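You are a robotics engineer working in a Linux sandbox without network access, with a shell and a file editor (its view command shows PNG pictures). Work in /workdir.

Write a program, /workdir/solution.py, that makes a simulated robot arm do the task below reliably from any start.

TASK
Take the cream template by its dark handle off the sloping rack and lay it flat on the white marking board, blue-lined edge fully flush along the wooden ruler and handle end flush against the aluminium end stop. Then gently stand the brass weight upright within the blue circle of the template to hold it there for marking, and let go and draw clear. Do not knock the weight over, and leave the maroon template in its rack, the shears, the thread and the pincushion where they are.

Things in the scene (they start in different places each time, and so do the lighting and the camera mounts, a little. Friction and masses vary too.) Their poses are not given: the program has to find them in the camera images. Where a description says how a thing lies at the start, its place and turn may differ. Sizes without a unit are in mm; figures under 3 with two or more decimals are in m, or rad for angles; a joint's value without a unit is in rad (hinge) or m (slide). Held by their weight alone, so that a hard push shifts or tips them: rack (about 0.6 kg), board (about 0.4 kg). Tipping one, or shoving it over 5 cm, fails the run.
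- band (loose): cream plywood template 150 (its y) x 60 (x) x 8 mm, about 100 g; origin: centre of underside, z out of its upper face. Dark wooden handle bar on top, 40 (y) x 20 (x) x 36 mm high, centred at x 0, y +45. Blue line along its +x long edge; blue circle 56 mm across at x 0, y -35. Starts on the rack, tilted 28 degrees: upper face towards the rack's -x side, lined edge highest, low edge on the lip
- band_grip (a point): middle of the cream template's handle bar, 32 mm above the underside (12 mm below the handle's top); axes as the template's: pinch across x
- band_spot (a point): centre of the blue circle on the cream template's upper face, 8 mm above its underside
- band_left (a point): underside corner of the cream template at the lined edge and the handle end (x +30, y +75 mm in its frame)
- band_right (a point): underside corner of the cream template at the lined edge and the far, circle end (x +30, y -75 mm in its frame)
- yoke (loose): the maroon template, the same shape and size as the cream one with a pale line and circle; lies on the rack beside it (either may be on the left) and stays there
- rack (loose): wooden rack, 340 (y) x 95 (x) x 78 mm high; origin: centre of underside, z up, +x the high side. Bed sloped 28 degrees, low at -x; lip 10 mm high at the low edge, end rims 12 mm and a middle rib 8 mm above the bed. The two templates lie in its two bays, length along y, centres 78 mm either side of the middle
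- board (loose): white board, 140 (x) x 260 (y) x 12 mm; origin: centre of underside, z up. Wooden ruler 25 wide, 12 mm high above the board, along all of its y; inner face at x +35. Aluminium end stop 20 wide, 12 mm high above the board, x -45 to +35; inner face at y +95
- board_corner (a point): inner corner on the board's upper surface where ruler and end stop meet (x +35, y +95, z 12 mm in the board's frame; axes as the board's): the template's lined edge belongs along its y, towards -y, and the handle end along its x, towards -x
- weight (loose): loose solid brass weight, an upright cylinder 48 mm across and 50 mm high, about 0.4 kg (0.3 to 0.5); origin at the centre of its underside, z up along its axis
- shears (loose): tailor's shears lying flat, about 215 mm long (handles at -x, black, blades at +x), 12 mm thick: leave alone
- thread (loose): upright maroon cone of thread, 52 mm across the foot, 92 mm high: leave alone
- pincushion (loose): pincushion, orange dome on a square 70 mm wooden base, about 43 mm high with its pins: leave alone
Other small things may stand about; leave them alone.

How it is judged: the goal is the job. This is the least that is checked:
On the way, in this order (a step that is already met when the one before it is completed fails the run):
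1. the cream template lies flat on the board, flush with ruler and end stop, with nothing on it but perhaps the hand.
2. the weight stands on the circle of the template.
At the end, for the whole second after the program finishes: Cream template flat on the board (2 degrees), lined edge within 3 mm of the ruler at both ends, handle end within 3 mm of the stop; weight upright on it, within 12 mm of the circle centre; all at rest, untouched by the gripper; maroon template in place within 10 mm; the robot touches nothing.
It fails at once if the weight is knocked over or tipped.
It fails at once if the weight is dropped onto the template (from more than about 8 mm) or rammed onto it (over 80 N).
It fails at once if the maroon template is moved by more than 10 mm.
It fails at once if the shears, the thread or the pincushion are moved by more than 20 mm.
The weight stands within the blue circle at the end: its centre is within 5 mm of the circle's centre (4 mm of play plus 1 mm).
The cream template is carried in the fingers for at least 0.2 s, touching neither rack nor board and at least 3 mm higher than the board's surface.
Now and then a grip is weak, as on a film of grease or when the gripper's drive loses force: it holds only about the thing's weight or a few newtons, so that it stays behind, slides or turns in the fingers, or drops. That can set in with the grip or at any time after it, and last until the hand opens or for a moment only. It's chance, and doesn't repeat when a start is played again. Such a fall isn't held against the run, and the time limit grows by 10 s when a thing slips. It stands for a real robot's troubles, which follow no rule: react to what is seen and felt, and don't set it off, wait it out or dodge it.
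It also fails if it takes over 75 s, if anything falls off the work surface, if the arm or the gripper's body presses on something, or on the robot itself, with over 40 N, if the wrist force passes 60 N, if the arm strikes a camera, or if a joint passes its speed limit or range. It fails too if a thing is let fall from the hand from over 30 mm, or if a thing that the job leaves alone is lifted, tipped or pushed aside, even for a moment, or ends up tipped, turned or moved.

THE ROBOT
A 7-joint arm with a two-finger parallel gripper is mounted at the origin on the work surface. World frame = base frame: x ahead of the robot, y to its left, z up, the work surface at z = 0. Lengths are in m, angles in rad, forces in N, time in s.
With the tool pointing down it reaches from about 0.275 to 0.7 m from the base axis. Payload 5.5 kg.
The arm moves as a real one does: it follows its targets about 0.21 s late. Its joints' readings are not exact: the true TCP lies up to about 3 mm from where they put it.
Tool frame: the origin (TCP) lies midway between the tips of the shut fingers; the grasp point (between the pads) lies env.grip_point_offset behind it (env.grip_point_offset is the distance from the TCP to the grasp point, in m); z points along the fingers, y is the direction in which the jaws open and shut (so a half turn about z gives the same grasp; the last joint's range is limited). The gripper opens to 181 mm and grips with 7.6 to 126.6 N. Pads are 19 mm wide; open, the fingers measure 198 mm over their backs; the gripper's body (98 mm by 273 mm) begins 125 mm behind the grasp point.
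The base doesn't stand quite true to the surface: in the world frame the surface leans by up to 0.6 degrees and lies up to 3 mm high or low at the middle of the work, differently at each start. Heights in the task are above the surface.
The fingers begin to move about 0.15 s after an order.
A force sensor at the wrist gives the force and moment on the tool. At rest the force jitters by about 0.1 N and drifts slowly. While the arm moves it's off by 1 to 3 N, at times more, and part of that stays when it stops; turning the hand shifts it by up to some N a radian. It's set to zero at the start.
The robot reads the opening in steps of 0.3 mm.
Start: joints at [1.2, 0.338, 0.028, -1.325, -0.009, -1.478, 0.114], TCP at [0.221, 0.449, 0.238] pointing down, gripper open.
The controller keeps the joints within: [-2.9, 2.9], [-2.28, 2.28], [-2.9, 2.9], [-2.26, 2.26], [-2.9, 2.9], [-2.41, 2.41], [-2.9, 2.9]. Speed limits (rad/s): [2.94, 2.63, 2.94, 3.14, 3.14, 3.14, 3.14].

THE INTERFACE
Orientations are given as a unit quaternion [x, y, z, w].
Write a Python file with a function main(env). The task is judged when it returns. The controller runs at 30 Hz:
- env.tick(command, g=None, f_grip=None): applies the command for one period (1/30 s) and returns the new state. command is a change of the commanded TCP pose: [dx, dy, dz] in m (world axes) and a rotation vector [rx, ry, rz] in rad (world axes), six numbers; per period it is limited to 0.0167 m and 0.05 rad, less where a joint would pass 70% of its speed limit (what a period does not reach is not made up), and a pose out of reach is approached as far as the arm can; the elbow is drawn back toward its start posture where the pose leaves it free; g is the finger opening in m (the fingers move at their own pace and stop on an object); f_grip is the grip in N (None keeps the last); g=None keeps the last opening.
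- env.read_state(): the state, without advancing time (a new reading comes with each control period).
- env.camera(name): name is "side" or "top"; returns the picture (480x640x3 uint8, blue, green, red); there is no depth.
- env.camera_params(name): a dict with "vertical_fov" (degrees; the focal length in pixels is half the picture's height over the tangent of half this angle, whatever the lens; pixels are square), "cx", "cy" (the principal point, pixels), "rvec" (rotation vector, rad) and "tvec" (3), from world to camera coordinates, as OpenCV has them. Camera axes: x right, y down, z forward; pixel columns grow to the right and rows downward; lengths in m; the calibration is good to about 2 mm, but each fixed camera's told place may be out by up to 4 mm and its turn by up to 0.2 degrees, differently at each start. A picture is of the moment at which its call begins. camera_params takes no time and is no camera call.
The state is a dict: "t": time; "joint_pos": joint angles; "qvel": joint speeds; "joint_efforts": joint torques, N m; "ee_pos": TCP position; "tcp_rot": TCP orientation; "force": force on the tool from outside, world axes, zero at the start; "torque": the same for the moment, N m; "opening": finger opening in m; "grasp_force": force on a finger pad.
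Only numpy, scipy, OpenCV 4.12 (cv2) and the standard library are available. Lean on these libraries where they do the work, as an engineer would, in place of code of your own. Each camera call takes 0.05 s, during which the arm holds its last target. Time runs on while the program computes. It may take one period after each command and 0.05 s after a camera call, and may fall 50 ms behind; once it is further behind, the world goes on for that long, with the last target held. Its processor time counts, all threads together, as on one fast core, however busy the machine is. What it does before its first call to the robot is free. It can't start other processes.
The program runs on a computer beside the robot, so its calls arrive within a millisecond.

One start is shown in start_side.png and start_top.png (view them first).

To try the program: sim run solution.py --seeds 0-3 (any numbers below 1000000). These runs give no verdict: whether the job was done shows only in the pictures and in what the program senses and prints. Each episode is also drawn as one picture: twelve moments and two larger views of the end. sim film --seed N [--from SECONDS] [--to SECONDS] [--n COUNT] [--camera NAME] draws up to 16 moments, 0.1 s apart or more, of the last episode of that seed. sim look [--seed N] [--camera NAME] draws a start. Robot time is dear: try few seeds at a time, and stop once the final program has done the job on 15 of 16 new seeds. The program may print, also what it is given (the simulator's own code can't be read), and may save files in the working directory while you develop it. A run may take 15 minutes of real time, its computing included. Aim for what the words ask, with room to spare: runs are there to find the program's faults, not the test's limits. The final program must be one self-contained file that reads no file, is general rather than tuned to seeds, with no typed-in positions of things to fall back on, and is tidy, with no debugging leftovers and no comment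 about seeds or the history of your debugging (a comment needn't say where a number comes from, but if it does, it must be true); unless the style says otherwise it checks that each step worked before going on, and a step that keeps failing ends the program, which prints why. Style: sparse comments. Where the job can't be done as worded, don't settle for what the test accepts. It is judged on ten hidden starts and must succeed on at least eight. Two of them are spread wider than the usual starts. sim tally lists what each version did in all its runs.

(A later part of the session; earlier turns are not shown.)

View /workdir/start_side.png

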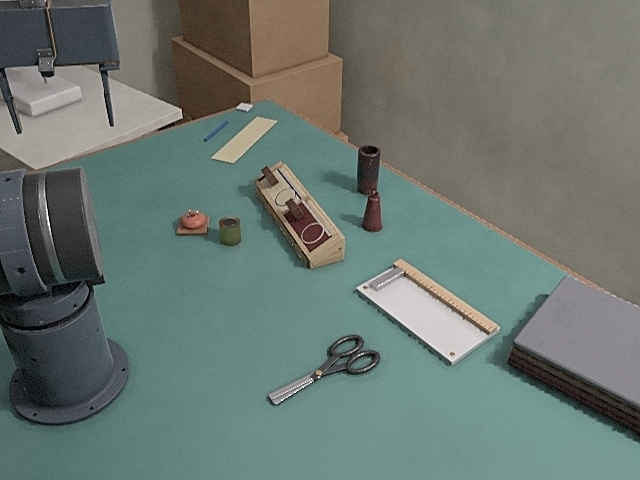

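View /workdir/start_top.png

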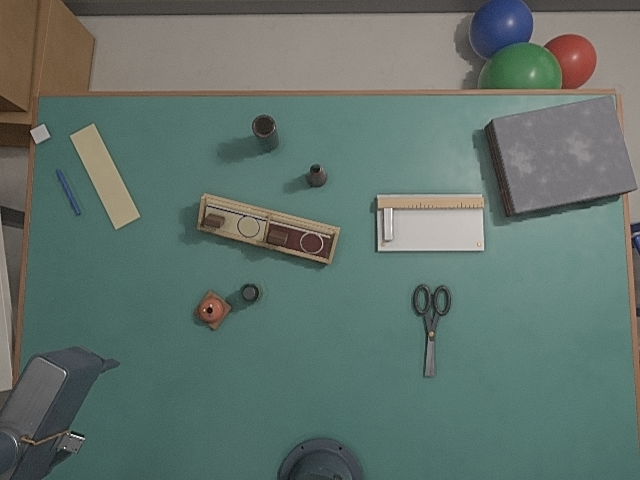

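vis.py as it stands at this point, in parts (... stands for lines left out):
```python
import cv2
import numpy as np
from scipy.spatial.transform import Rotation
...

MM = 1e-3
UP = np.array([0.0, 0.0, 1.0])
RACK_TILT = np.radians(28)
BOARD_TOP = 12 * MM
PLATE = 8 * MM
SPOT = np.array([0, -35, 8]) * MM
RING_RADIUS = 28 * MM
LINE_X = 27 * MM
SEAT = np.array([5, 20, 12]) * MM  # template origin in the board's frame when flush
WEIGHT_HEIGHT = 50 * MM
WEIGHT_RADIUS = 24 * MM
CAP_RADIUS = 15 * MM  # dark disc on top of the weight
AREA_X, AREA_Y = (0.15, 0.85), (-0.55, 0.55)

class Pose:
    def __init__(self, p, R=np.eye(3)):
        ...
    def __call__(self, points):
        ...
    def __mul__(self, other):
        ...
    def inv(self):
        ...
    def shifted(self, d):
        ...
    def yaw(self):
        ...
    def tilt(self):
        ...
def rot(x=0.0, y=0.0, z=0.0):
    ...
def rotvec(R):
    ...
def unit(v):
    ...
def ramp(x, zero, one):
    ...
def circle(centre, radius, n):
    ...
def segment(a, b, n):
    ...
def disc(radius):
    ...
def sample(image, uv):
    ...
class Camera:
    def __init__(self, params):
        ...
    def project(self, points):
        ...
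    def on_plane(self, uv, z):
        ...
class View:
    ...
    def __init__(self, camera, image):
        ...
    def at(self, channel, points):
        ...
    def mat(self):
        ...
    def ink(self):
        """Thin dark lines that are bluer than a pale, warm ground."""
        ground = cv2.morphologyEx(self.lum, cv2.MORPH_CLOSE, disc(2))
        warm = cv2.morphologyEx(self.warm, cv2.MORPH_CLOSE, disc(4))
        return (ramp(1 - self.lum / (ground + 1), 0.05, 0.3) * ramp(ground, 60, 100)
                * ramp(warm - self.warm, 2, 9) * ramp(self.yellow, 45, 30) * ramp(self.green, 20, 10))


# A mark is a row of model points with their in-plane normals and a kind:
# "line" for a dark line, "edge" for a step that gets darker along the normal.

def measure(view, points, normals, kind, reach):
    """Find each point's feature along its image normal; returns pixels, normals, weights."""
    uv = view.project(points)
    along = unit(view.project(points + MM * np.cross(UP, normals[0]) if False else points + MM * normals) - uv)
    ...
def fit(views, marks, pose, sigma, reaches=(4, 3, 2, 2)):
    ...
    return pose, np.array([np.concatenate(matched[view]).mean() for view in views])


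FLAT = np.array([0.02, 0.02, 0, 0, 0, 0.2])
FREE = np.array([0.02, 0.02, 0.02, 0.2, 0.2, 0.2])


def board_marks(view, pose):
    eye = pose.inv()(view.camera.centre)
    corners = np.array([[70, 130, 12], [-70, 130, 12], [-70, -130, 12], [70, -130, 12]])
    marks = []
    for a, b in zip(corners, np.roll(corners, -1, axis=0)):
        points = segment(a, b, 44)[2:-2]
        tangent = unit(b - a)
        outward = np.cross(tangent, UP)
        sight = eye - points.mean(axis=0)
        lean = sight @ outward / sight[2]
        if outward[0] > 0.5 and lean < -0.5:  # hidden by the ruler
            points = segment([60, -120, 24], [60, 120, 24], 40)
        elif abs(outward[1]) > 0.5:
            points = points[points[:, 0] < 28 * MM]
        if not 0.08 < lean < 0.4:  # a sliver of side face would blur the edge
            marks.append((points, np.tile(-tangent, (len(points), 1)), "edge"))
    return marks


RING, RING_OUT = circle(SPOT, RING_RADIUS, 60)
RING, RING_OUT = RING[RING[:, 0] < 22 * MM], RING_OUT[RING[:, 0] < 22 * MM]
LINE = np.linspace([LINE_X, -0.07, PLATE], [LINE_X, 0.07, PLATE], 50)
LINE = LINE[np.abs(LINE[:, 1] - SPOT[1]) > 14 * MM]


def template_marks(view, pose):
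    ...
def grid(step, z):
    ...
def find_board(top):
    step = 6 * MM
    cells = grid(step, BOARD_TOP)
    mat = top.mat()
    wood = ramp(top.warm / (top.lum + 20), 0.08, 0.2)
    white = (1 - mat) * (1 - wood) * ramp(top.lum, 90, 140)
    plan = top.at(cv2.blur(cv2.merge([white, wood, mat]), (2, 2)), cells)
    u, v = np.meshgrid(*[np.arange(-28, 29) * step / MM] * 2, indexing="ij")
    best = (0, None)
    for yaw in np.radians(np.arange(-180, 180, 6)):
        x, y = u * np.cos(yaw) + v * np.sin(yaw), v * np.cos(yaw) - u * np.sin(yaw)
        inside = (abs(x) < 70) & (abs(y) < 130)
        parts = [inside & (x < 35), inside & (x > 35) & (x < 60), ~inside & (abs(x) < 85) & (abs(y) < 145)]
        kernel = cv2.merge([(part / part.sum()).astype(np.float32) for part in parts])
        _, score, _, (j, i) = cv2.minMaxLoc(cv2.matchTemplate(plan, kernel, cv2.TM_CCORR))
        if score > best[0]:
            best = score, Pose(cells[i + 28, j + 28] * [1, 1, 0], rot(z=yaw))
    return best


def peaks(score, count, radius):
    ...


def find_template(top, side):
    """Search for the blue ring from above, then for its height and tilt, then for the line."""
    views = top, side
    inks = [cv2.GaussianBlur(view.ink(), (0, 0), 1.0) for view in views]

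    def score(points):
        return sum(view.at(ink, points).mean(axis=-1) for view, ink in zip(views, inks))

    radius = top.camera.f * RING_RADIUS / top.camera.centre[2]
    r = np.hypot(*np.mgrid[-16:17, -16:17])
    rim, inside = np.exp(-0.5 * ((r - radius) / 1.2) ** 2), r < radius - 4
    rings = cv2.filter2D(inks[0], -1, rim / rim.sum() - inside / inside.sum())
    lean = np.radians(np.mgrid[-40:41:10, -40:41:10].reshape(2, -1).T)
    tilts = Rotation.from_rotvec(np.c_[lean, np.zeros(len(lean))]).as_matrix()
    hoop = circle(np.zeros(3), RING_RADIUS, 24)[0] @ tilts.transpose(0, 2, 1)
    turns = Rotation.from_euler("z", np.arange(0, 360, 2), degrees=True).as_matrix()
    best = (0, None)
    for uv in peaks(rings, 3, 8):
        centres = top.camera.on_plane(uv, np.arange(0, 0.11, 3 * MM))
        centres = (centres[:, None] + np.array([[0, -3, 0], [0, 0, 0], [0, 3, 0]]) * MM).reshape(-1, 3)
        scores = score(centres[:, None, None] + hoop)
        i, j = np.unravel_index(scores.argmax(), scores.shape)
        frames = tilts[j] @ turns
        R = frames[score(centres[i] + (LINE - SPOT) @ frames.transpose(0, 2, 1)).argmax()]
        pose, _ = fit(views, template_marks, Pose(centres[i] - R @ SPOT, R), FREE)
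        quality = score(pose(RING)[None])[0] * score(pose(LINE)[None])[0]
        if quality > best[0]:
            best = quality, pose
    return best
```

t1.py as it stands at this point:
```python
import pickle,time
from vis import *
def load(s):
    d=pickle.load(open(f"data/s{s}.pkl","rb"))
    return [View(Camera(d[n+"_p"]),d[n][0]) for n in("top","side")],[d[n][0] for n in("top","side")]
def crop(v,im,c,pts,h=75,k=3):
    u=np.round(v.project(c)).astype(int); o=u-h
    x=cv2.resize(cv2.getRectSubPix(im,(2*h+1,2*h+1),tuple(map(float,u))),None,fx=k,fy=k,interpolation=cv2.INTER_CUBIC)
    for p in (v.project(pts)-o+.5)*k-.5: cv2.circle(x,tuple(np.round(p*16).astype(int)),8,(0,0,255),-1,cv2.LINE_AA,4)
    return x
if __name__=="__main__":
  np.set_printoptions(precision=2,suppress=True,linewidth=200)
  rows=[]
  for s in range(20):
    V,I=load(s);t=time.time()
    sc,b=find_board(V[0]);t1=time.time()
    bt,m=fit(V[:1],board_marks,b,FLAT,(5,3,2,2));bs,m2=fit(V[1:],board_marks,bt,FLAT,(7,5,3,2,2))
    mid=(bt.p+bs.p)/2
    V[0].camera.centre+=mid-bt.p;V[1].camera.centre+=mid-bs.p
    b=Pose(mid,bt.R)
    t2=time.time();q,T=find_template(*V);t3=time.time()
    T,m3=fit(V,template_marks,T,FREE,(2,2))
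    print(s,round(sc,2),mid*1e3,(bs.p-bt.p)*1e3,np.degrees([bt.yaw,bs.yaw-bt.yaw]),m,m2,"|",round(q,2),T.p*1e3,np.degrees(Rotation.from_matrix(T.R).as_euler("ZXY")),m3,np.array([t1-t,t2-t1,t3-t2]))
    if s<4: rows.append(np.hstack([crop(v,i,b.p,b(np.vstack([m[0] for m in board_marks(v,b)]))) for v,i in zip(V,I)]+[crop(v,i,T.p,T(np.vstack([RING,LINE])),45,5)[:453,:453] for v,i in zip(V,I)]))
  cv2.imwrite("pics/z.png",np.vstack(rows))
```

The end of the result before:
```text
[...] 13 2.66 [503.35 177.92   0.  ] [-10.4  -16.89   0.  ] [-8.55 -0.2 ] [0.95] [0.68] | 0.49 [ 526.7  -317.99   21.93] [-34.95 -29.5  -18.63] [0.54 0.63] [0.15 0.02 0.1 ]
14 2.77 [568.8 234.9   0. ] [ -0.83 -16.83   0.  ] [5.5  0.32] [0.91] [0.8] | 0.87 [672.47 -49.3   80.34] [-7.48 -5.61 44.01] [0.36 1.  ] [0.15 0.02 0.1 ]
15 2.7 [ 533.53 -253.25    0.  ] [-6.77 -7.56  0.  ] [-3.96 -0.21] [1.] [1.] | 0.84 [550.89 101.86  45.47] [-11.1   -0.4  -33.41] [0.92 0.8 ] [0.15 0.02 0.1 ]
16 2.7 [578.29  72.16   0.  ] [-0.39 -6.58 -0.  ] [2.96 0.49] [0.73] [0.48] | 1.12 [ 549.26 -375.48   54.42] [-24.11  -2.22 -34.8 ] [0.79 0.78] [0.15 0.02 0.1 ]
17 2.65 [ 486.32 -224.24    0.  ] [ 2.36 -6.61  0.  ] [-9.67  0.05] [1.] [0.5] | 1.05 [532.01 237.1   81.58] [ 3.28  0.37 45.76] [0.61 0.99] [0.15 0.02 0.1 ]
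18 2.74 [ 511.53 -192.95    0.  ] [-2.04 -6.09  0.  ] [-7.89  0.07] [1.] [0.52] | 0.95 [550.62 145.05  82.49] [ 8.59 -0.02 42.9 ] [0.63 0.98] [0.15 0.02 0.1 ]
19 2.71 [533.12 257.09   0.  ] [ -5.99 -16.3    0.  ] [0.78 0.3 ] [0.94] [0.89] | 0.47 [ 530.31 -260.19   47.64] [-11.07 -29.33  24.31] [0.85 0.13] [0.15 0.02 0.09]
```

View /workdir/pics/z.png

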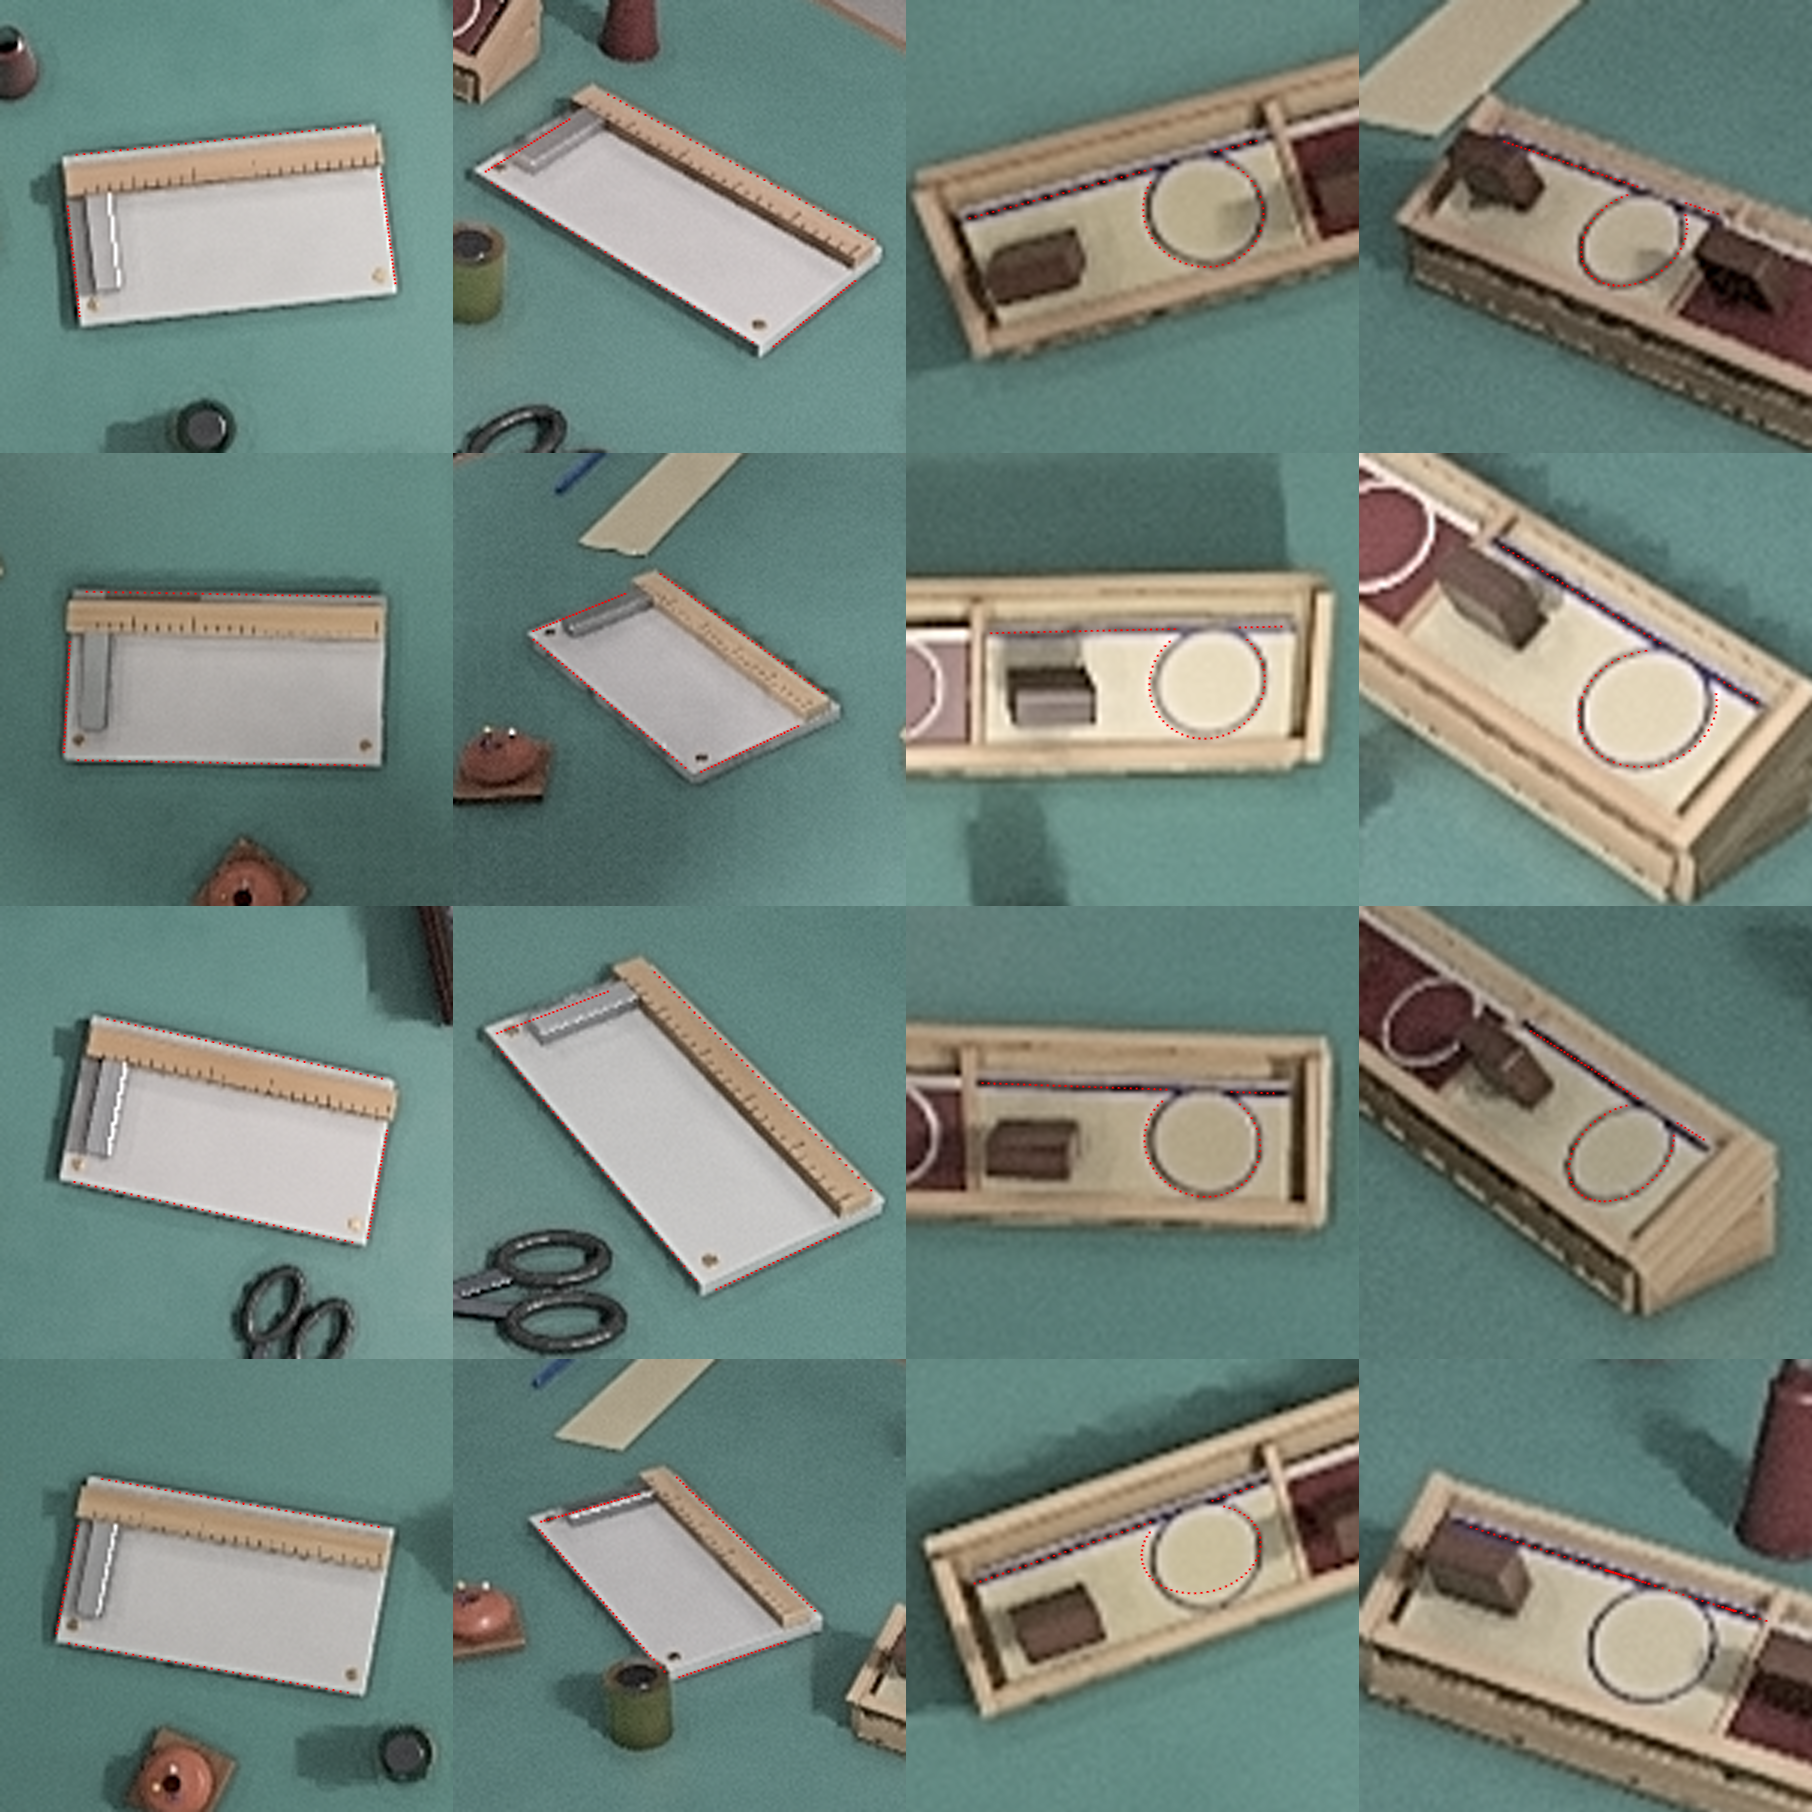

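```bash
cd /workdir; python3 - <<'E'
import re
s=open("vis.py").read()
a=s.index("# A mark is");b=s.index("def fit(")
s=s[:a]+'''def measure(view, points, tangents, kind, reach):
    """Seek each model point's feature across its tangent; returns pixels, normals, validity.
    A "line" is thin and dark, an "edge" is any step in brightness, and an "outline" has the
    green mat on its right."""
    uv = view.project(points)
    along = unit(view.project(points + MM * tangents) - uv)
    n = np.c_[-along[:, 1], along[:, 0]]
    steps = np.arange(-reach - 2.5, reach + 2.51, 0.5)
    channel = view.green if kind == "outline" else view.lum
    profile = sum(sample(channel, (uv + k * along)[:, None] + steps[:, None] * n[:, None])
                  for k in (-0.7, 0, 0.7)) / 3
    before, here, after = profile[:, :-8], profile[:, 4:-4], profile[:, 8:]
    if kind == "line":
        ground = np.minimum(before, after)
        response = (before + after) / 2 - here
        valid = (here < 0.92 * ground) & (ground > 70)
    elif kind == "edge":
        response = np.abs(profile[:, 3:-5] - profile[:, 5:-3])
        valid = response > 8
    else:
        response = after - before
        valid = response > 8
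    offsets = steps[4:-4]
    a, b, c = response[:, :-2], response[:, 1:-1], response[:, 2:]
    merit = b * (valid[:, 1:-1] & (b >= a) & (b >= c)) * np.exp(-0.5 * (offsets[1:-1] / reach) ** 2)
    pick = np.arange(len(uv)), merit.argmax(axis=1)
    shift = 0.25 * (a - c)[pick] / np.minimum((a - 2 * b + c)[pick], -1e-6)
    valid = merit[pick] > 0
    return uv + (valid * (offsets[1:-1][pick[1]] + shift))[:, None] * n, n, valid


'''+s[b:]
a=s.index("def board_marks");b=s.index("RING, RING_OUT = circle")
s=s[:a]+'''def mark(a, b, kind):
    count = int(np.linalg.norm(np.subtract(b, a)) / 6)
    return segment(a, b, count), np.tile(unit(np.subtract(b, a)), (count, 1)), kind


def board_outline(view, pose, kind="outline"):
    eye = pose.inv()(view.camera.centre) / MM
    near, left, right = 12 * (eye[0] > -70), 12 * (eye[1] < 130), 12 * (eye[1] > -130)
    far = (60, 24) if (60 - eye[0]) > 10 / 12 * eye[2] else (70, 12 * (eye[0] < 70))
    stop = (115, 24) if (115 - eye[1]) > 15 / 12 * eye[2] else (130, left)
    return [mark([-70, 120, near], [-70, -120, near], kind),
            mark([-60, -130, right], [28, -130, right], kind),
            mark([far[0], -120, far[1]], [far[0], 120, far[1]], kind),
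            mark([20, *stop], [-40, *stop], kind)]


def board_edges(view, pose):
    marks = board_outline(view, pose, "edge")
    return marks + [(points + BOARD_TOP * UP, tangents, kind)
                    for points, tangents, kind in marks if points[0, 2] == 0]


'''+s[b:]
s=s.replace("RING_RADIUS = 28 * MM","RING_RADIUS = 27 * MM")
open("vis.py","w").write(s)
s=open("t1.py").read()
s=s.replace("bt,m=fit(V[:1],board_marks,b,FLAT,(5,3,2,2));bs,m2=fit(V[1:],board_marks,bt,FLAT,(7,5,3,2,2))",
"""bt0,m=fit(V[:1],board_outline,b,FLAT,(5,3,2));bs0,m2=fit(V[1:],board_outline,bt0,FLAT,(7,5,3,2))
    bt,m=fit(V[:1],board_edges,bt0,FLAT,(1.5,1,1));bs,m2=fit(V[1:],board_edges,bs0,FLAT,(1.5,1,1));print("   ",(bt.p-bt0.p)*1e3,(bs.p-bs0.p)*1e3)""").replace("board_marks","board_edges")
open("t1.py","w").write(s)
E
python3 t1.py
```

View /workdir/pics/z.png

```text
    [1.28 0.99 0.  ] [-3.24 -0.87  0.  ]
0 2.79 [ 651.33 -169.32    0.  ] [-6.79 -2.9  -0.  ] [ 5.65 -0.25] [0.96] [0.99] | 0.96 [604.6  273.24  46.76] [ 15.18   0.03 -29.02] [0.98 0.91] [0.14 0.03 0.11]
    [1.16 0.38 0.  ] [-1.13 -0.97 -0.  ]
1 2.71 [537.25 272.54  -0.  ] [  3.4  -11.43  -0.  ] [-2.1  -0.12] [0.96] [0.85] | 0.89 [ 631.43 -194.78   43.69] [  0.21  -0.21 -24.39] [0.67 0.97] [0.15 0.03 0.1 ]
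    [ 1.55 -0.11  0.  ] [-1.35  0.26  0.  ]
2 2.77 [ 546.53 -270.61   -0.  ] [ 1.85  1.6  -0.  ] [-11.37  -0.15] [1.] [0.95] | 1.07 [624.6  175.    46.88] [ -1.04  -0.15 -28.78] [0.97 0.97] [0.15 0.03 0.1 ]
    [1.6  0.09 0.  ] [-1.35 -1.39  0.  ]
3 2.7 [545.97 254.49   0.  ] [-4.67 -8.27 -0.  ] [-8.57  0.04] [1.] [0.87] | 0.96 [584.44 -74.91  75.28] [20.49 -0.7  37.7 ] [0.64 1.  ] [0.14 0.03 0.09]
    [1.25 0.03 0.  ] [-2.46  0.66  0.  ]
4 2.8 [603.4  219.08  -0.  ] [-3.15 -2.6  -0.  ] [-0.83  0.18] [1.] [0.91] | 1.11 [ 505.49 -142.5    45.81] [-13.47   0.07 -33.99] [0.88 0.81] [0.14 0.03 0.09]
    [ 0.59 -0.3   0.  ] [-0.14 -0.87  0.  ]
5 2.81 [ 636.46 -226.78    0.  ] [-0.49 -0.07  0.  ] [ 5.36 -0.38] [0.97] [0.97] | 0.89 [568.4  278.25  77.81] [15.95  0.93 38.19] [0.62 0.93] [0.14 0.03 0.1 ]
    [1.46 0.66 0.  ] [-0.31  0.09  0.  ]
6 2.69 [508.74 252.74   0.  ] [ 8.9   8.76 -0.  ] [-10.93   0.1 ] [1.] [0.68] | 1.16 [ 583.84 -100.27   41.84] [ -7.41  -0.04 -29.68] [0.97 0.96] [0.14 0.03 0.09]
    [0.79 0.73 0.  ] [-2.93 -0.15  0.  ]
7 2.72 [502.83 284.14   0.  ] [-1.42  5.6  -0.  ] [ 8.15 -0.27] [0.96] [0.91] | 1.07 [ 588.12 -114.22   42.02] [-18.88   0.56 -30.81] [0.96 0.93] [0.14 0.03 0.1 ]
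    [0.94 0.7  0.  ] [-2.86 -1.52  0.  ]
8 2.78 [ 646.64 -217.31    0.  ] [-2.33 -1.64 -0.  ] [12.24  0.15] [0.98] [0.99] | 0.93 [520.7  176.08  42.41] [ -6.72  -0.25 -30.45] [0.96 0.91] [0.14 0.03 0.09]
    [1.02 0.14 0.  ] [-1.1   0.31 -0.  ]
9 2.76 [592.28 229.93  -0.  ] [-12.73   1.05  -0.  ] [7.   0.31] [1.] [0.87] | 1.14 [ 586.49 -243.68   45.85] [-11.07  -0.03 -31.1 ] [0.94 0.81] [0.14 0.03 0.08]
    [1.51 0.12 0.  ] [-2.24  0.64  0.  ]
10 2.7 [587.8  201.19   0.  ] [-4.19  7.02 -0.  ] [-4.11 -0.05] [0.99] [0.82] | 1.26 [ 513.81 -314.6    42.55] [-22.18   0.99 -32.99] [0.87 0.89] [0.14 0.03 0.09]
    [1.61 0.36 0.  ] [-2.05  0.23  0.  ]
11 2.72 [ 573.85 -237.45   -0.  ] [ 4.56  1.43 -0.  ] [-9.22  0.09] [1.] [0.92] | 0.98 [461.36   2.87  43.11] [-37.    -0.41 -29.43] [0.97 0.98] [0.14 0.03 0.1 ]
    [ 0.84 -0.37  0.  ] [-0.66 -1.27 -0.  ]
12 2.75 [514.83 257.26   0.  ] [-3.63  0.04 -0.  ] [-8.45  0.43] [1.] [0.84] | 0.95 [ 574.2  -188.74   48.51] [-33.79   0.44 -30.56] [0.84 0.82] [0.14 0.03 0.08]
    [1.08 0.56 0.  ] [-0.83  0.27  0.  ]
13 2.66 [504.56 184.49   0.  ] [-7.7  -3.45 -0.  ] [-8.66 -0.03] [0.99] [0.78] | 1.26 [ 518.34 -298.03   42.4 ] [-12.62  -0.49 -29.55] [0.96 1.  ] [0.14 0.03 0.09]
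    [0.33 0.36 0.  ] [-1.04 -1.09 -0.  ]
14 2.77 [568.53 240.13   0.  ] [-1.54 -6.94 -0.  ] [5.54 0.15] [0.96] [0.94] | 0.98 [680.04 -45.91  45.88] [ -2.23  -0.99 -27.4 ] [0.97 0.97] [0.14 0.03 0.09]
    [ 0.52 -0.41  0.  ] [-0.64 -0.92 -0.  ]
15 2.7 [ 533.74 -253.14   -0.  ] [-6.47 -7.22 -0.  ] [-3.91 -0.35] [0.98] [0.97] | 0.92 [550.43 102.59  45.35] [-10.7    0.37 -30.9 ] [0.96 0.96] [0.14 0.03 0.09]
    [0.09 0.92 0.  ] [-0.26  0.1  -0.  ]
16 2.7 [582.93  77.6    0.  ] [8.04 4.72 0.  ] [3.14 0.41] [0.9] [0.93] | 1.34 [ 552.92 -374.     44.78] [-23.17  -0.21 -30.41] [0.97 1.  ] [0.14 0.03 0.1 ]
    [ 1.72 -0.07  0.  ] [-0.7   0.38  0.  ]
17 2.65 [ 486.92 -223.63    0.  ] [ 3.32 -4.92 -0.  ] [-9.53 -0.09] [1.] [0.79] | 1.11 [532.51 239.54  80.38] [ 3.25  0.4  45.83] [0.62 1.  ] [0.14 0.03 0.1 ]
    [ 0.19 -0.11  0.  ] [-0.08 -0.25  0.  ]
18 2.74 [ 512.82 -189.07    0.  ] [0.8  1.98 0.  ] [-7.83 -0.1 ] [0.99] [0.95] | 1.01 [552.17 150.81  78.43] [ 8.45 -0.07 42.89] [0.62 0.99] [0.14 0.03 0.1 ]
    [0.99 0.5  0.  ] [-2.26  0.34  0.  ]
19 2.71 [533.03 263.48   0.  ] [-5.23 -1.85 -0.  ] [ 1.2  -0.26] [0.98] [0.91] | 1.32 [ 537.6  -249.98   41.42] [ -7.6   -0.53 -30.11] [0.98 1.  ] [0.14 0.03 0.09]
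```

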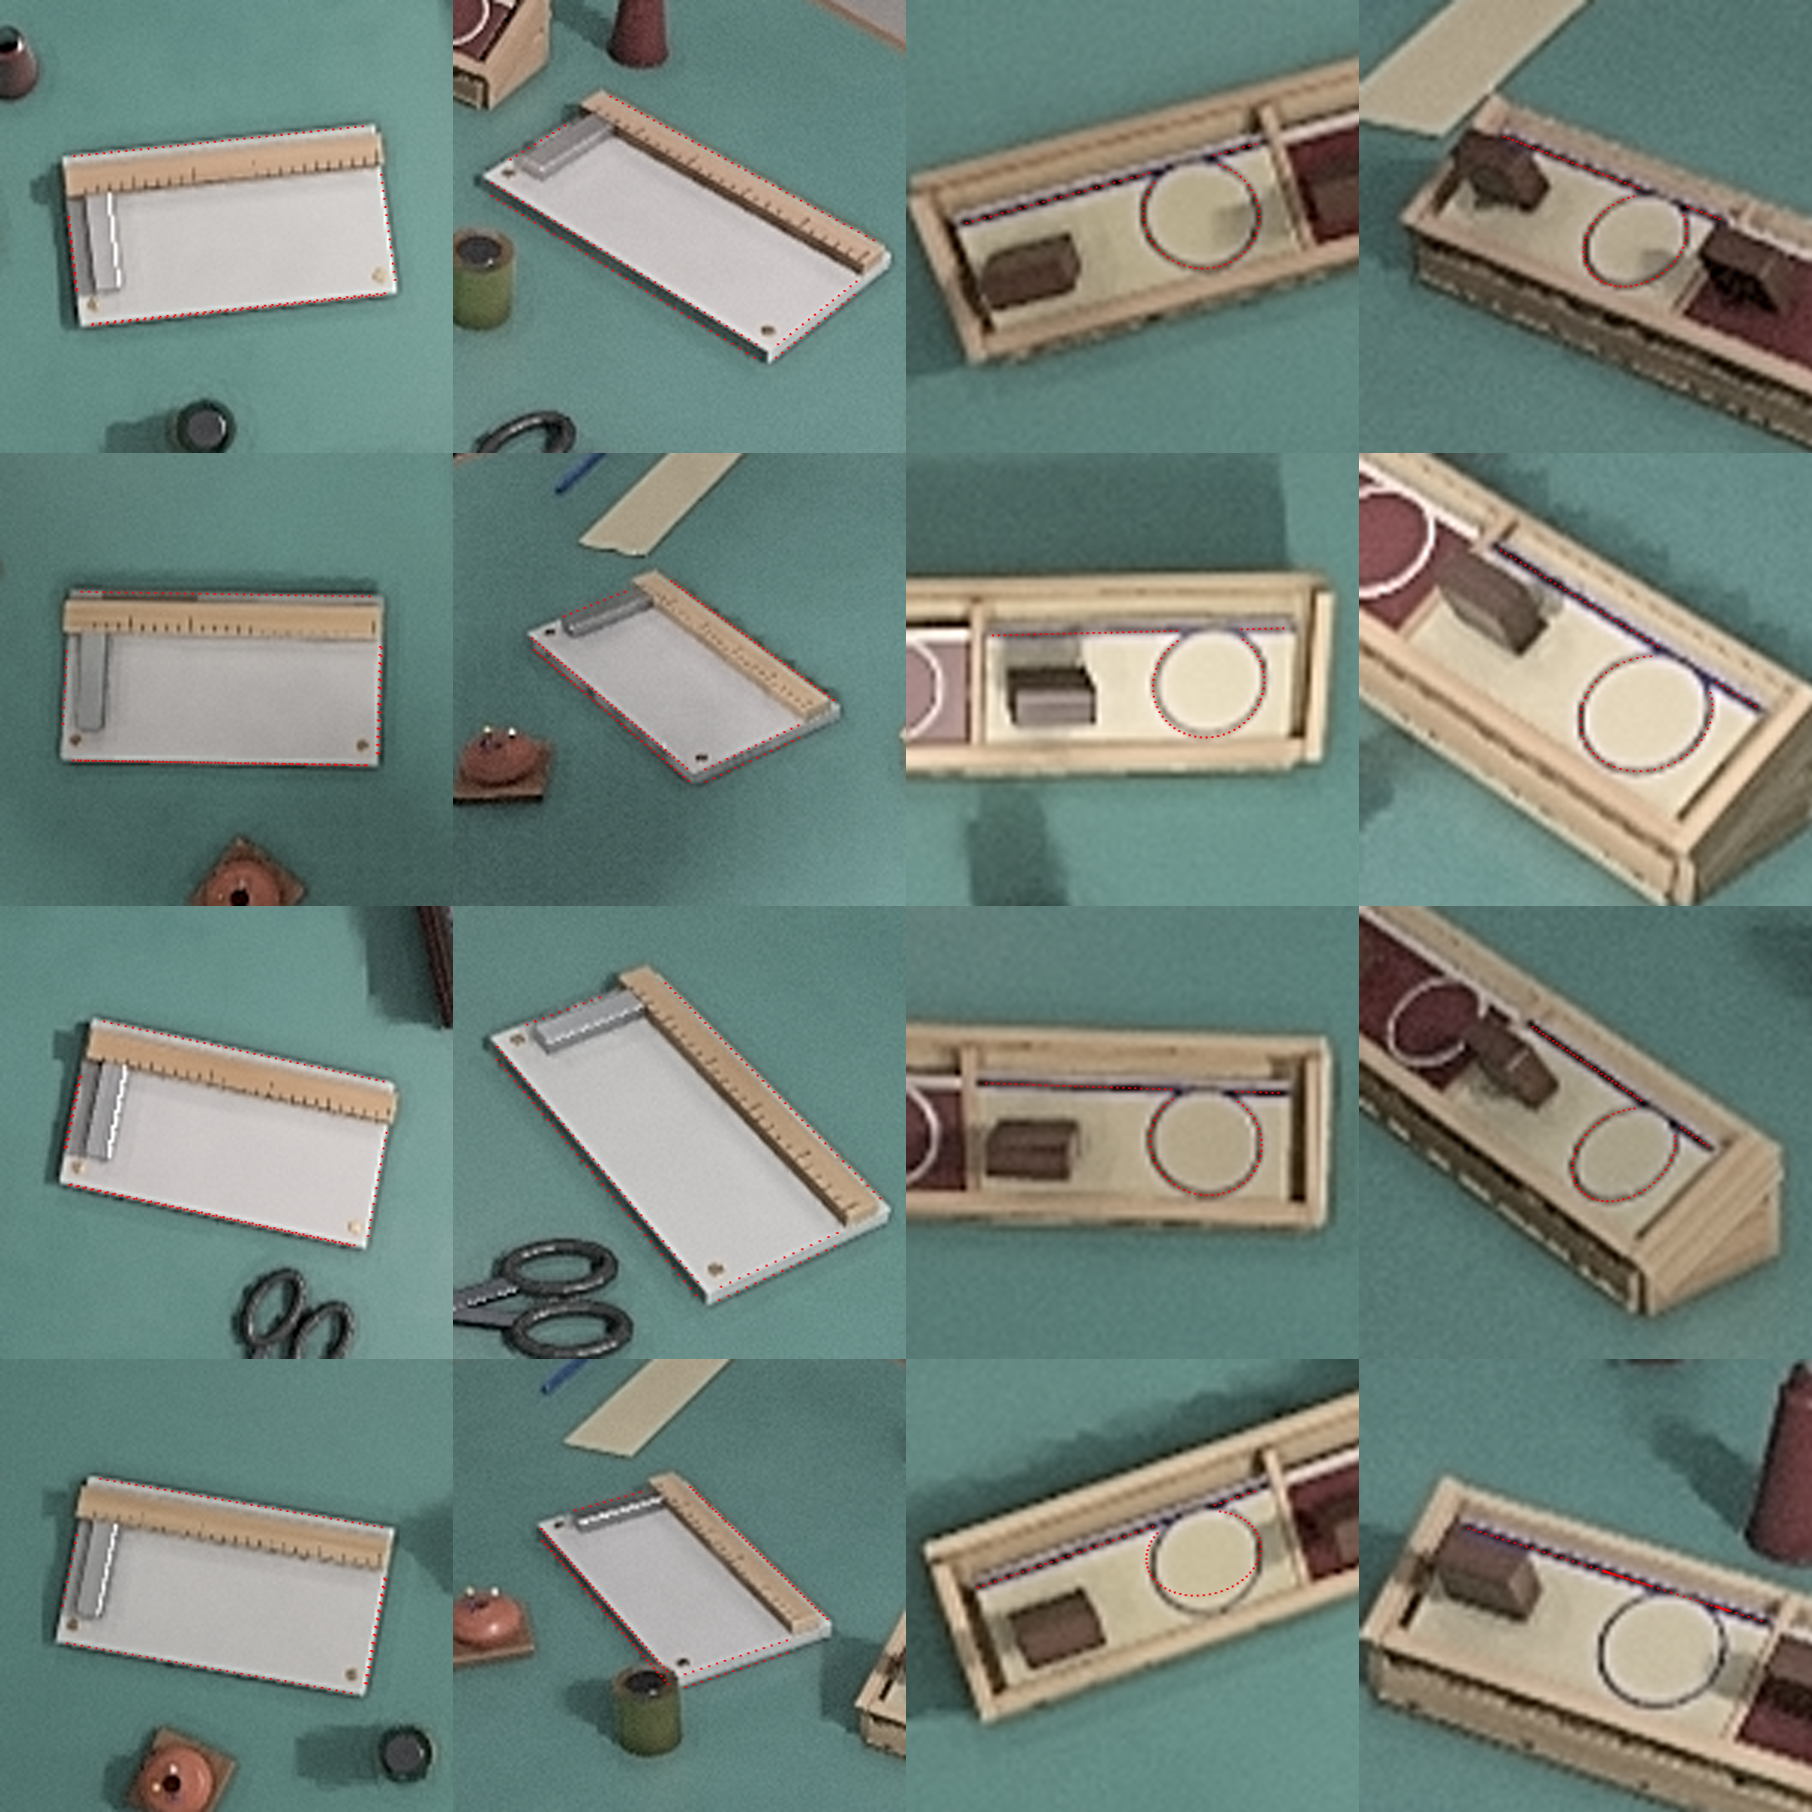

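```bash
cd /workdir; python3 - <<'E'
s=open("vis.py").read()
s=s.replace('''    def score(points):
        return sum(view.at(ink, points).mean(axis=-1) for view, ink in zip(views, inks))
''','''    def score(points, beside):
        return sum(np.sqrt(np.maximum(view.at(ink, points) - view.at(ink, beside), -1).mean(axis=-1).clip(0))
                   for view, ink in zip(views, inks))
''')
s=s.replace("score(centres[:, None, None] + hoop)","score(centres[:, None, None] + hoop, centres[:, None, None] + 0.65 * hoop)")
s=s.replace("R = frames[score(centres[i] + (LINE - SPOT) @ frames.transpose(0, 2, 1)).argmax()]",
"R = frames[score(*(centres[i] + (p - SPOT) @ frames.transpose(0, 2, 1) for p in (LINE, beside_line))).argmax()]")
s=s.replace("    best = (0, None)\n    for uv in peaks","    beside_line = LINE * [0.65, 1, 1]\n    best = (0, None)\n    for uv in peaks")
s=s.replace('''        pose, _ = fit(views, template_marks, Pose(centres[i] - R @ SPOT, R), FREE)
        quality = score(pose(RING)[None])[0] * score(pose(LINE)[None])[0]
''','''        pose, matched = fit(views, template_marks, Pose(centres[i] - R @ SPOT, R), FREE)
        quality = matched.mean()
''')
open("vis.py","w").write(s)
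E
cat > t2.py <<'E'
from t1 import *
import vis
np.set_printoptions(precision=2,suppress=True,linewidth=200)
S=[];D=[];W=[]
for s in range(20):
    V,I=load(s)
    sc,b=find_board(V[0])
    bt0,m=fit(V[:1],board_outline,b,FLAT,(5,3,2));bs0,m2=fit(V[1:],board_outline,bt0,FLAT,(7,5,3,2))
    bt,m=fit(V[:1],board_edges,bt0,FLAT,(1.5,1,1));bs,m2=fit(V[1:],board_edges,bs0,FLAT,(1.5,1,1))
    row=[]
    for v,b,b0 in zip(V,(bt,bs),(bt0,bs0)):
      for y in(-118,118):
        g=np.stack(np.meshgrid(np.arange(-8,8.1,.5)-56,np.arange(-8,8.1,.5)+y,[12.5]),-1)[:,:,0]*MM
        w=v.at(v.warm,b(g));w=np.clip(w-(w.max()+np.median(w))/2,0,None)
        c=(g*w[...,None]).sum((0,1))/w.sum();row+=list(c[:2]*1e3)+list(b0.inv()(b(c))[:2]*1e3)
    S.append(row)
    mid=(bt.p+bs.p)/2
    V[0].camera.centre+=mid-bt.p;V[1].camera.centre+=mid-bs.p
    q,T=find_template(*V)
    print(s,round(q,2),T.p*1e3,np.degrees(Rotation.from_matrix(T.R).as_euler("ZXY")))
    T=Pose(T.p,rot(z=T.yaw)@rot(y=-RACK_TILT))
    T,_=fit(V,template_marks,T,np.array([.02,.02,.02,.01,.01,.05]))
    for v in V:
        T2,_=fit([v],template_marks,T,FLAT,(2,2))
        a=np.arange(-6,6.1,.5)
        pr=v.at(v.lum,T2(RING[None]+a[:,None,None]*MM*RING_OUT)).mean(1);pl=v.at(v.lum,T2(LINE[None]+a[:,None,None]*MM*np.array([1,0,0]))).mean(1)
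        D.append([pr/pr[0],pl/pl[0]])
S=np.array(S).reshape(-1,4,4);print(S.mean(0));print(S.std(0));print(a);print(np.mean(D[::2],0));print(np.mean(D[1::2],0))
E
python3 t2.py
cat > t3.py <<'E'
from t1 import *
rows=[]
for s in range(20):
    V,I=load(s);v=V[1]
    g=grid(.003,.025)
    ol=ramp(v.yellow/(v.lum+20),.1,.25)*ramp(v.green,-8,0)*ramp(v.lum,135,110)
    sc=v.at(cv2.blur(ol,(17,17)),g)*V[0].at(cv2.blur(ramp(V[0].green,22,8)*ramp(V[0].lum,110,80),(9,9)),g+[0,0,.025])
    i=np.unravel_index(sc.argmax(),sc.shape);c=g[i];print(s,c,sc.max())
    rows.append(np.vstack([crop(v,im,c,c[None],22,4) for v,im in zip(V,I)]))
cv2.imwrite("pics/z.png",np.vstack([np.hstack(rows[:10]),np.hstack(rows[10:])]))
E
python3 t3.py
```

View /workdir/pics/z.png

```text
0 0.94 [604.61 273.24  46.75] [ 15.18   0.03 -29.05]
1 0.82 [ 631.43 -194.8    43.69] [  0.15  -0.27 -24.51]
2 0.97 [624.61 175.01  46.87] [ -1.04  -0.16 -28.82]
3 0.79 [590.55 -74.71  46.06] [ 20.62  -0.97 -26.54]
4 0.87 [ 505.16 -142.52   45.88] [-13.39   0.24 -32.84]
5 0.85 [572.03 285.86  48.53] [ 15.75   0.23 -26.74]
6 0.96 [ 583.83 -100.26   41.85] [ -7.4   -0.03 -29.66]
7 0.94 [ 588.12 -114.23   42.01] [-18.88   0.54 -30.81]
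8 0.93 [520.69 176.08  42.41] [ -6.71  -0.23 -30.42]
9 0.87 [ 586.49 -243.69   45.85] [-11.07  -0.05 -31.07]
10 0.88 [ 513.8  -314.6    42.56] [-22.17   1.02 -32.93]
11 0.97 [461.36   2.87  43.09] [-36.99  -0.45 -29.4 ]
12 0.83 [ 574.2  -188.74   48.47] [-33.8    0.34 -30.45]
13 0.98 [ 518.35 -298.03   42.39] [-12.63  -0.5  -29.59]
14 0.97 [680.06 -45.91  45.87] [ -2.24  -1.   -27.47]
15 0.96 [550.44 102.59  45.35] [-10.7    0.35 -30.9 ]
16 0.98 [ 552.92 -373.99   44.79] [-23.17  -0.2  -30.43]
17 0.93 [536.83 245.49  47.12] [  3.41   0.18 -28.03]
18 0.88 [556.26 156.25  46.71] [  8.62  -0.06 -26.9 ]
19 0.99 [ 537.6  -249.98   41.43] [ -7.59  -0.52 -30.09]
[[ -54.84 -118.1   -53.72 -117.83]
 [ -54.8   117.59  -53.87  117.87]
 [ -55.05 -118.46  -56.35 -118.79]
 [ -55.32  116.14  -56.78  115.81]]
[[0.28 0.32 0.59 0.23]
 [0.28 0.4  0.42 0.74]
 [1.01 1.07 1.26 0.9 ]
 [0.7  1.71 0.86 2.02]]
[-6.  -5.5 -5.  -4.5 -4.  -3.5 -3.  -2.5 -2.  -1.5 -1.  -0.5  0.   0.5  1.   1.5  2.   2.5  3.   3.5  4.   4.5  5.   5.5  6. ]
[[1.   1.   1.   1.   0.99 0.96 0.91 0.85 0.78 0.71 0.65 0.62 0.63 0.67 0.73 0.8  0.85 0.9  0.93 0.95 0.95 0.94 0.94 0.93 0.92]
 [1.   1.   0.99 0.98 0.95 0.9  0.85 0.77 0.68 0.58 0.49 0.43 0.42 0.45 0.51 0.6  0.68 0.75 0.81 0.85 0.87 0.88 0.87 0.85 0.83]]
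[[1.   1.   1.   1.   0.98 0.96 0.91 0.85 0.77 0.69 0.63 0.6  0.61 0.66 0.73 0.8  0.86 0.9  0.92 0.93 0.93 0.93 0.92 0.91 0.9 ]
 [1.   1.01 1.02 1.01 0.99 0.95 0.87 0.76 0.64 0.51 0.4  0.33 0.31 0.36 0.44 0.56 0.69 0.8  0.88 0.92 0.93 0.93 0.91 0.89 0.88]]
0 [ 0.48  -0.145  0.025] 0.6769296
1 [ 0.498 -0.148  0.025] 0.3332702
2 [ 0.477 -0.037  0.025] 0.784584
3 [0.411 0.095 0.025] 0.66804004
4 [0.405 0.119 0.025] 0.69257957
5 [ 0.426 -0.097  0.025] 0.7078236
6 [0.447 0.056 0.025] 0.9058869
7 [ 0.441 -0.019  0.025] 0.7840992
8 [0.408 0.125 0.025] 0.65815693
9 [ 0.429 -0.049  0.025] 0.5611861
10 [0.435 0.017 0.025] 0.50885224
11 [0.414 0.176 0.025] 0.6494665
12 [0.465 0.053 0.025] 0.71137804
13 [ 0.432 -0.073  0.025] 0.54619944
14 [0.465 0.047 0.025] 0.6620339
15 [0.411 0.122 0.025] 0.59162337
16 [ 0.483 -0.115  0.025] 0.8534535
17 [ 0.414 -0.007  0.025] 0.72562563
18 [0.444 0.005 0.025] 0.7022374
19 [ 0.423 -0.088  0.025] 0.62052345
```

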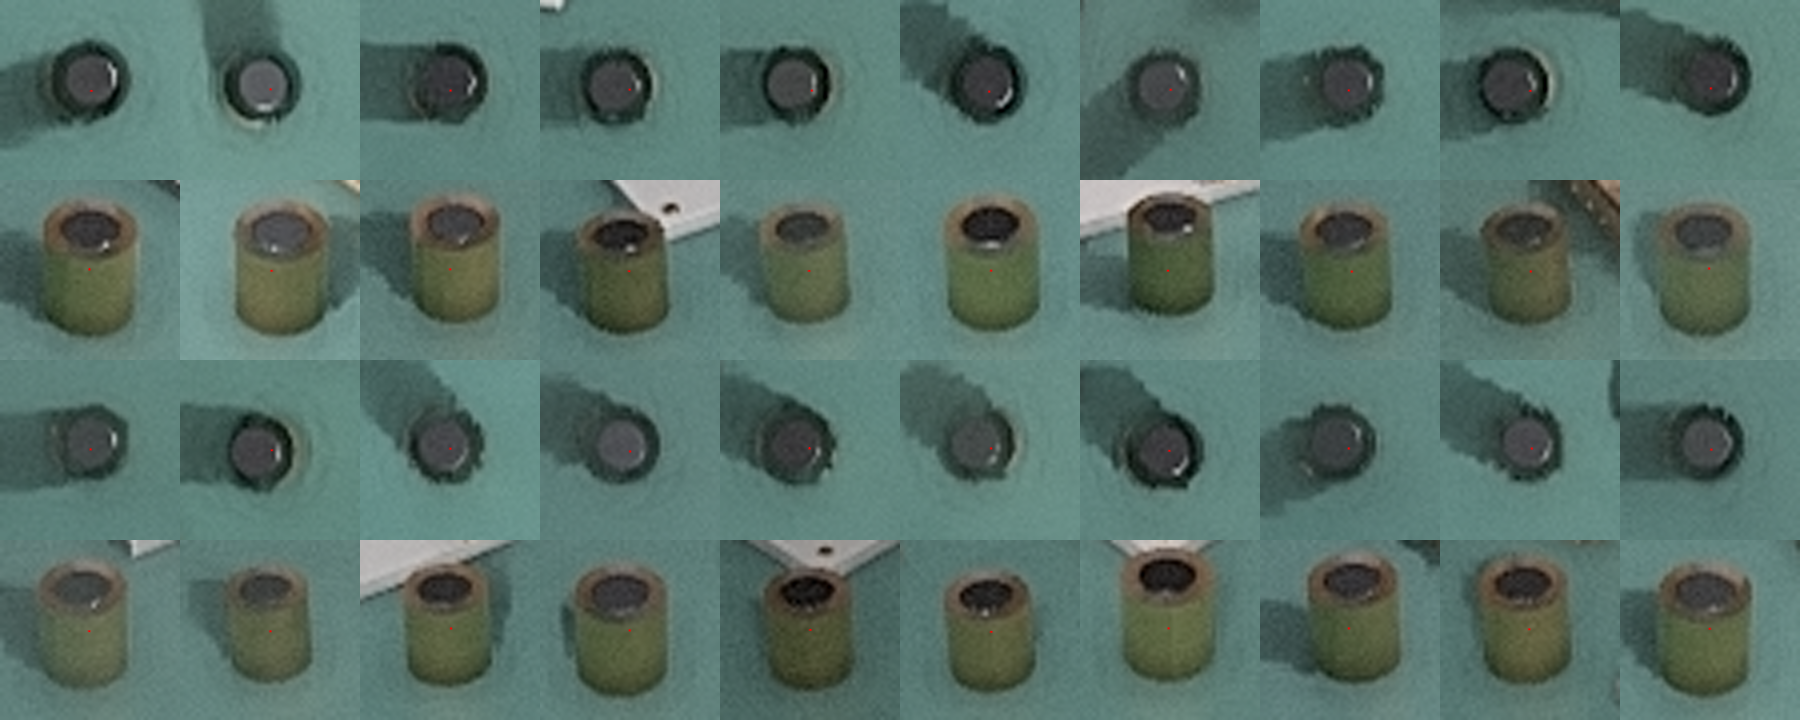

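```bash
cd /workdir; sed -i 's/^RING_RADIUS = 27 \* MM/RING_RADIUS = 26.6 * MM/; s/^LINE_X = 27 \* MM/LINE_X = 26.8 * MM/' vis.py
cat > body.py <<'E'
import pickle
class Arm:
    def __init__(s,env):
        s.env=env;s.st=env.read_state();s.off=env.grip_point_offset;s.log=[];s.tag=""
        s.cmd=s.tcp()
    def tcp(s): return Pose(s.st["ee_pos"],Rotation.from_quat(s.st["tcp_rot"]).as_matrix())
    def step(s,T=None,g=None,f=None):
        T=T or s.cmd
        s.st=s.env.tick(np.r_[T.p-s.cmd.p,rotvec(T.R@s.cmd.R.T)],g,f);s.cmd=T
        s.log.append((s.tag,dict(s.st),T.p.copy(),rotvec(T.R@s.tcp().R.T)))
    def wait(s,t,g=None,f=None):
        for _ in range(int(t*30)): s.step(None,g,f)
    def move(s,T,v=.3,w=1.0,lin=False):
        a=s.cmd;r=rotvec(T.R@a.R.T);d=np.linalg.norm(T.p-a.p)
        n=int(30*max(d/v,np.linalg.norm(r)/w,.3)*(1 if lin else 1.5))
        for k in range(1,n+1):
            u=k/n
            if not lin:u=u*u*(3-2*u)
            s.step(Pose(a.p+u*(T.p-a.p),rot(*(u*r))@a.R))
def main(env):
    A=Arm(env);home=A.cmd;cams=[Camera(env.camera_params(n)) for n in("top","side")];pics={}
    def look(tag):
        I=[env.camera(n) for n in("top","side")];pics[tag]=I,A.tcp().p,A.tcp().R
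        return [View(c,i) for c,i in zip(cams,I)]
    V=look("start")
    sc,b=find_board(V[0])
    bt0,m=fit(V[:1],board_outline,b,FLAT,(5,3,2));bs0,m2=fit(V[1:],board_outline,bt0,FLAT,(7,5,3,2))
    bt,m=fit(V[:1],board_edges,bt0,FLAT,(1.5,1,1));bs,m2=fit(V[1:],board_edges,bs0,FLAT,(1.5,1,1))
    mid=bt.p+.3*(bs.p-bt.p)
    cams[0].centre+=mid-bt.p;cams[1].centre+=mid-bs.p;B=Pose(mid,bt.R)
    q,T=find_template(*V);T=Pose(T.p,rot(z=T.yaw)@rot(y=-RACK_TILT));T,_=fit(V,template_marks,T,np.array([.02,.02,.02,0,0,.05]))
    v=V[1];g=grid(.003,.025)
    ol=ramp(v.yellow/(v.lum+20),.1,.25)*ramp(v.green,-8,0)*ramp(v.lum,135,110)
    sc=v.at(cv2.blur(ol,(17,17)),g)*V[0].at(cv2.blur(ramp(V[0].green,22,8)*ramp(V[0].lum,110,80),(9,9)),g+[0,0,.025])
    W=g[np.unravel_index(sc.argmax(),sc.shape)]*[1,1,0]
    D=np.array([[0,1,0],[1,0,0],[0,0,-1.]]);G=Pose([0,.042,.019],D)
    A.tag="go";A.wait(.05,.05,8);A.move(T*G.shifted([0,0,.08]));A.tag="down";A.move(T*G.shifted([.002,0,0]),.15);A.wait(.6)
    A.tag="close";A.wait(1.,0,8);A.tag="firm";A.wait(.6,0,40);look("grip")
    A.tag="lift";A.move(T*G.shifted([0,0,.04]),.1);A.wait(.5);look("lift")
    A.tag="carry";P=B*Pose(SEAT+[-.01,-.01,0])*G
    A.move(Pose([*A.cmd.p[:2],.16],P.R));look("up");A.move(Pose([*P.p[:2],.16],P.R));A.move(P.shifted([0,0,.015]));A.wait(.6);look("hover")
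    A.tag="touch";f0=A.st["force"].copy()
    for k in range(90):
        A.step(A.cmd.shifted([0,0,-.0004]))
        if A.st["force"][2]-f0[2]>3:break
    z=A.tcp().p[2];A.tag="back";A.step(Pose([*A.cmd.p[:2],z+.001],A.cmd.R));A.wait(.8);look("touch")
    for ax in (0,1):
        A.tag="slide%d"%ax;f0=A.st["force"].copy();d=B.R[:,ax]
        for k in range(70):
            A.step(A.cmd.shifted(d*.00025))
            if (f0-A.st["force"])@d>1.5:break
        A.tag="hold";A.step(A.cmd.shifted(d*((A.tcp().p-A.cmd.p)@d)));A.wait(.7)
    A.tag="open";A.wait(.6,.04);A.tag="away";rel=A.cmd;A.move(A.cmd.shifted([0,0,.12]));A.move(home);A.wait(.3);look("placed")
    A.tag="toW";A.wait(.05,.08);Wg=Pose(W+[0,0,.02],P.R);A.move(Wg.shifted([0,0,.12]));A.move(Wg,.15);A.wait(.6)
    A.tag="closeW";A.wait(1.,0,8);A.wait(.5,0,40);look("wgrip");A.tag="liftW";A.move(Wg.shifted([0,0,.03]),.1);A.wait(.6);look("wlift")
    S=Pose((rel*G.inv())(SPOT)*[1,1,0]+[0,0,.04],P.R)
    A.tag="carryW";A.move(S.shifted([0,0,.01]),.2);A.wait(.6);look("whover")
    A.tag="touchW";f0=A.st["force"].copy()
    for k in range(90):
        A.step(A.cmd.shifted([0,0,-.0004]))
        if A.st["force"][2]-f0[2]>3:break
    A.step(Pose([*A.cmd.p[:2],A.tcp().p[2]],A.cmd.R));A.wait(.6);look("wtouch")
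    A.tag="openW";A.wait(.6,.07);A.move(A.cmd.shifted([0,0,.12]));A.move(home);look("end")
    pickle.dump(dict(log=A.log,pics=pics,cams=[env.camera_params(n) for n in("top","side")],cen=[c.centre for c in cams],B=(B.p,B.R)),open("/workdir/data/probe_%d.pkl"%int(abs(B.p[1])*1e3),"wb"))
E
cat vis.py body.py > probe.py; time sim run probe.py --seeds 0-1; ls data/probe*
```

```text
seed 0: stopped at 13.22 s: the force at the wrist passed 60 N (13.22 s, 0.38 s of it while the program computed)
  peaks (forces smoothed over 0.04 s; joint_speed as a share of its limit): {'wrist_N': 60.17, 'joint_speed': 0.6}
seed 1: ran (40.33 s, 0.46 s of it while the program computed)
  peaks (forces smoothed over 0.04 s; joint_speed as a share of its limit): {'wrist_N': 41.51, 'joint_speed': 0.57}
seed 0 drawn, picture: /workdir/pics/film_22_0.png
seed 1 drawn, picture: /workdir/pics/film_22_1.png
2 run
data/probe_274.pkl

real	0m58.265s
user	0m0.027s
sys	0m0.010s
```

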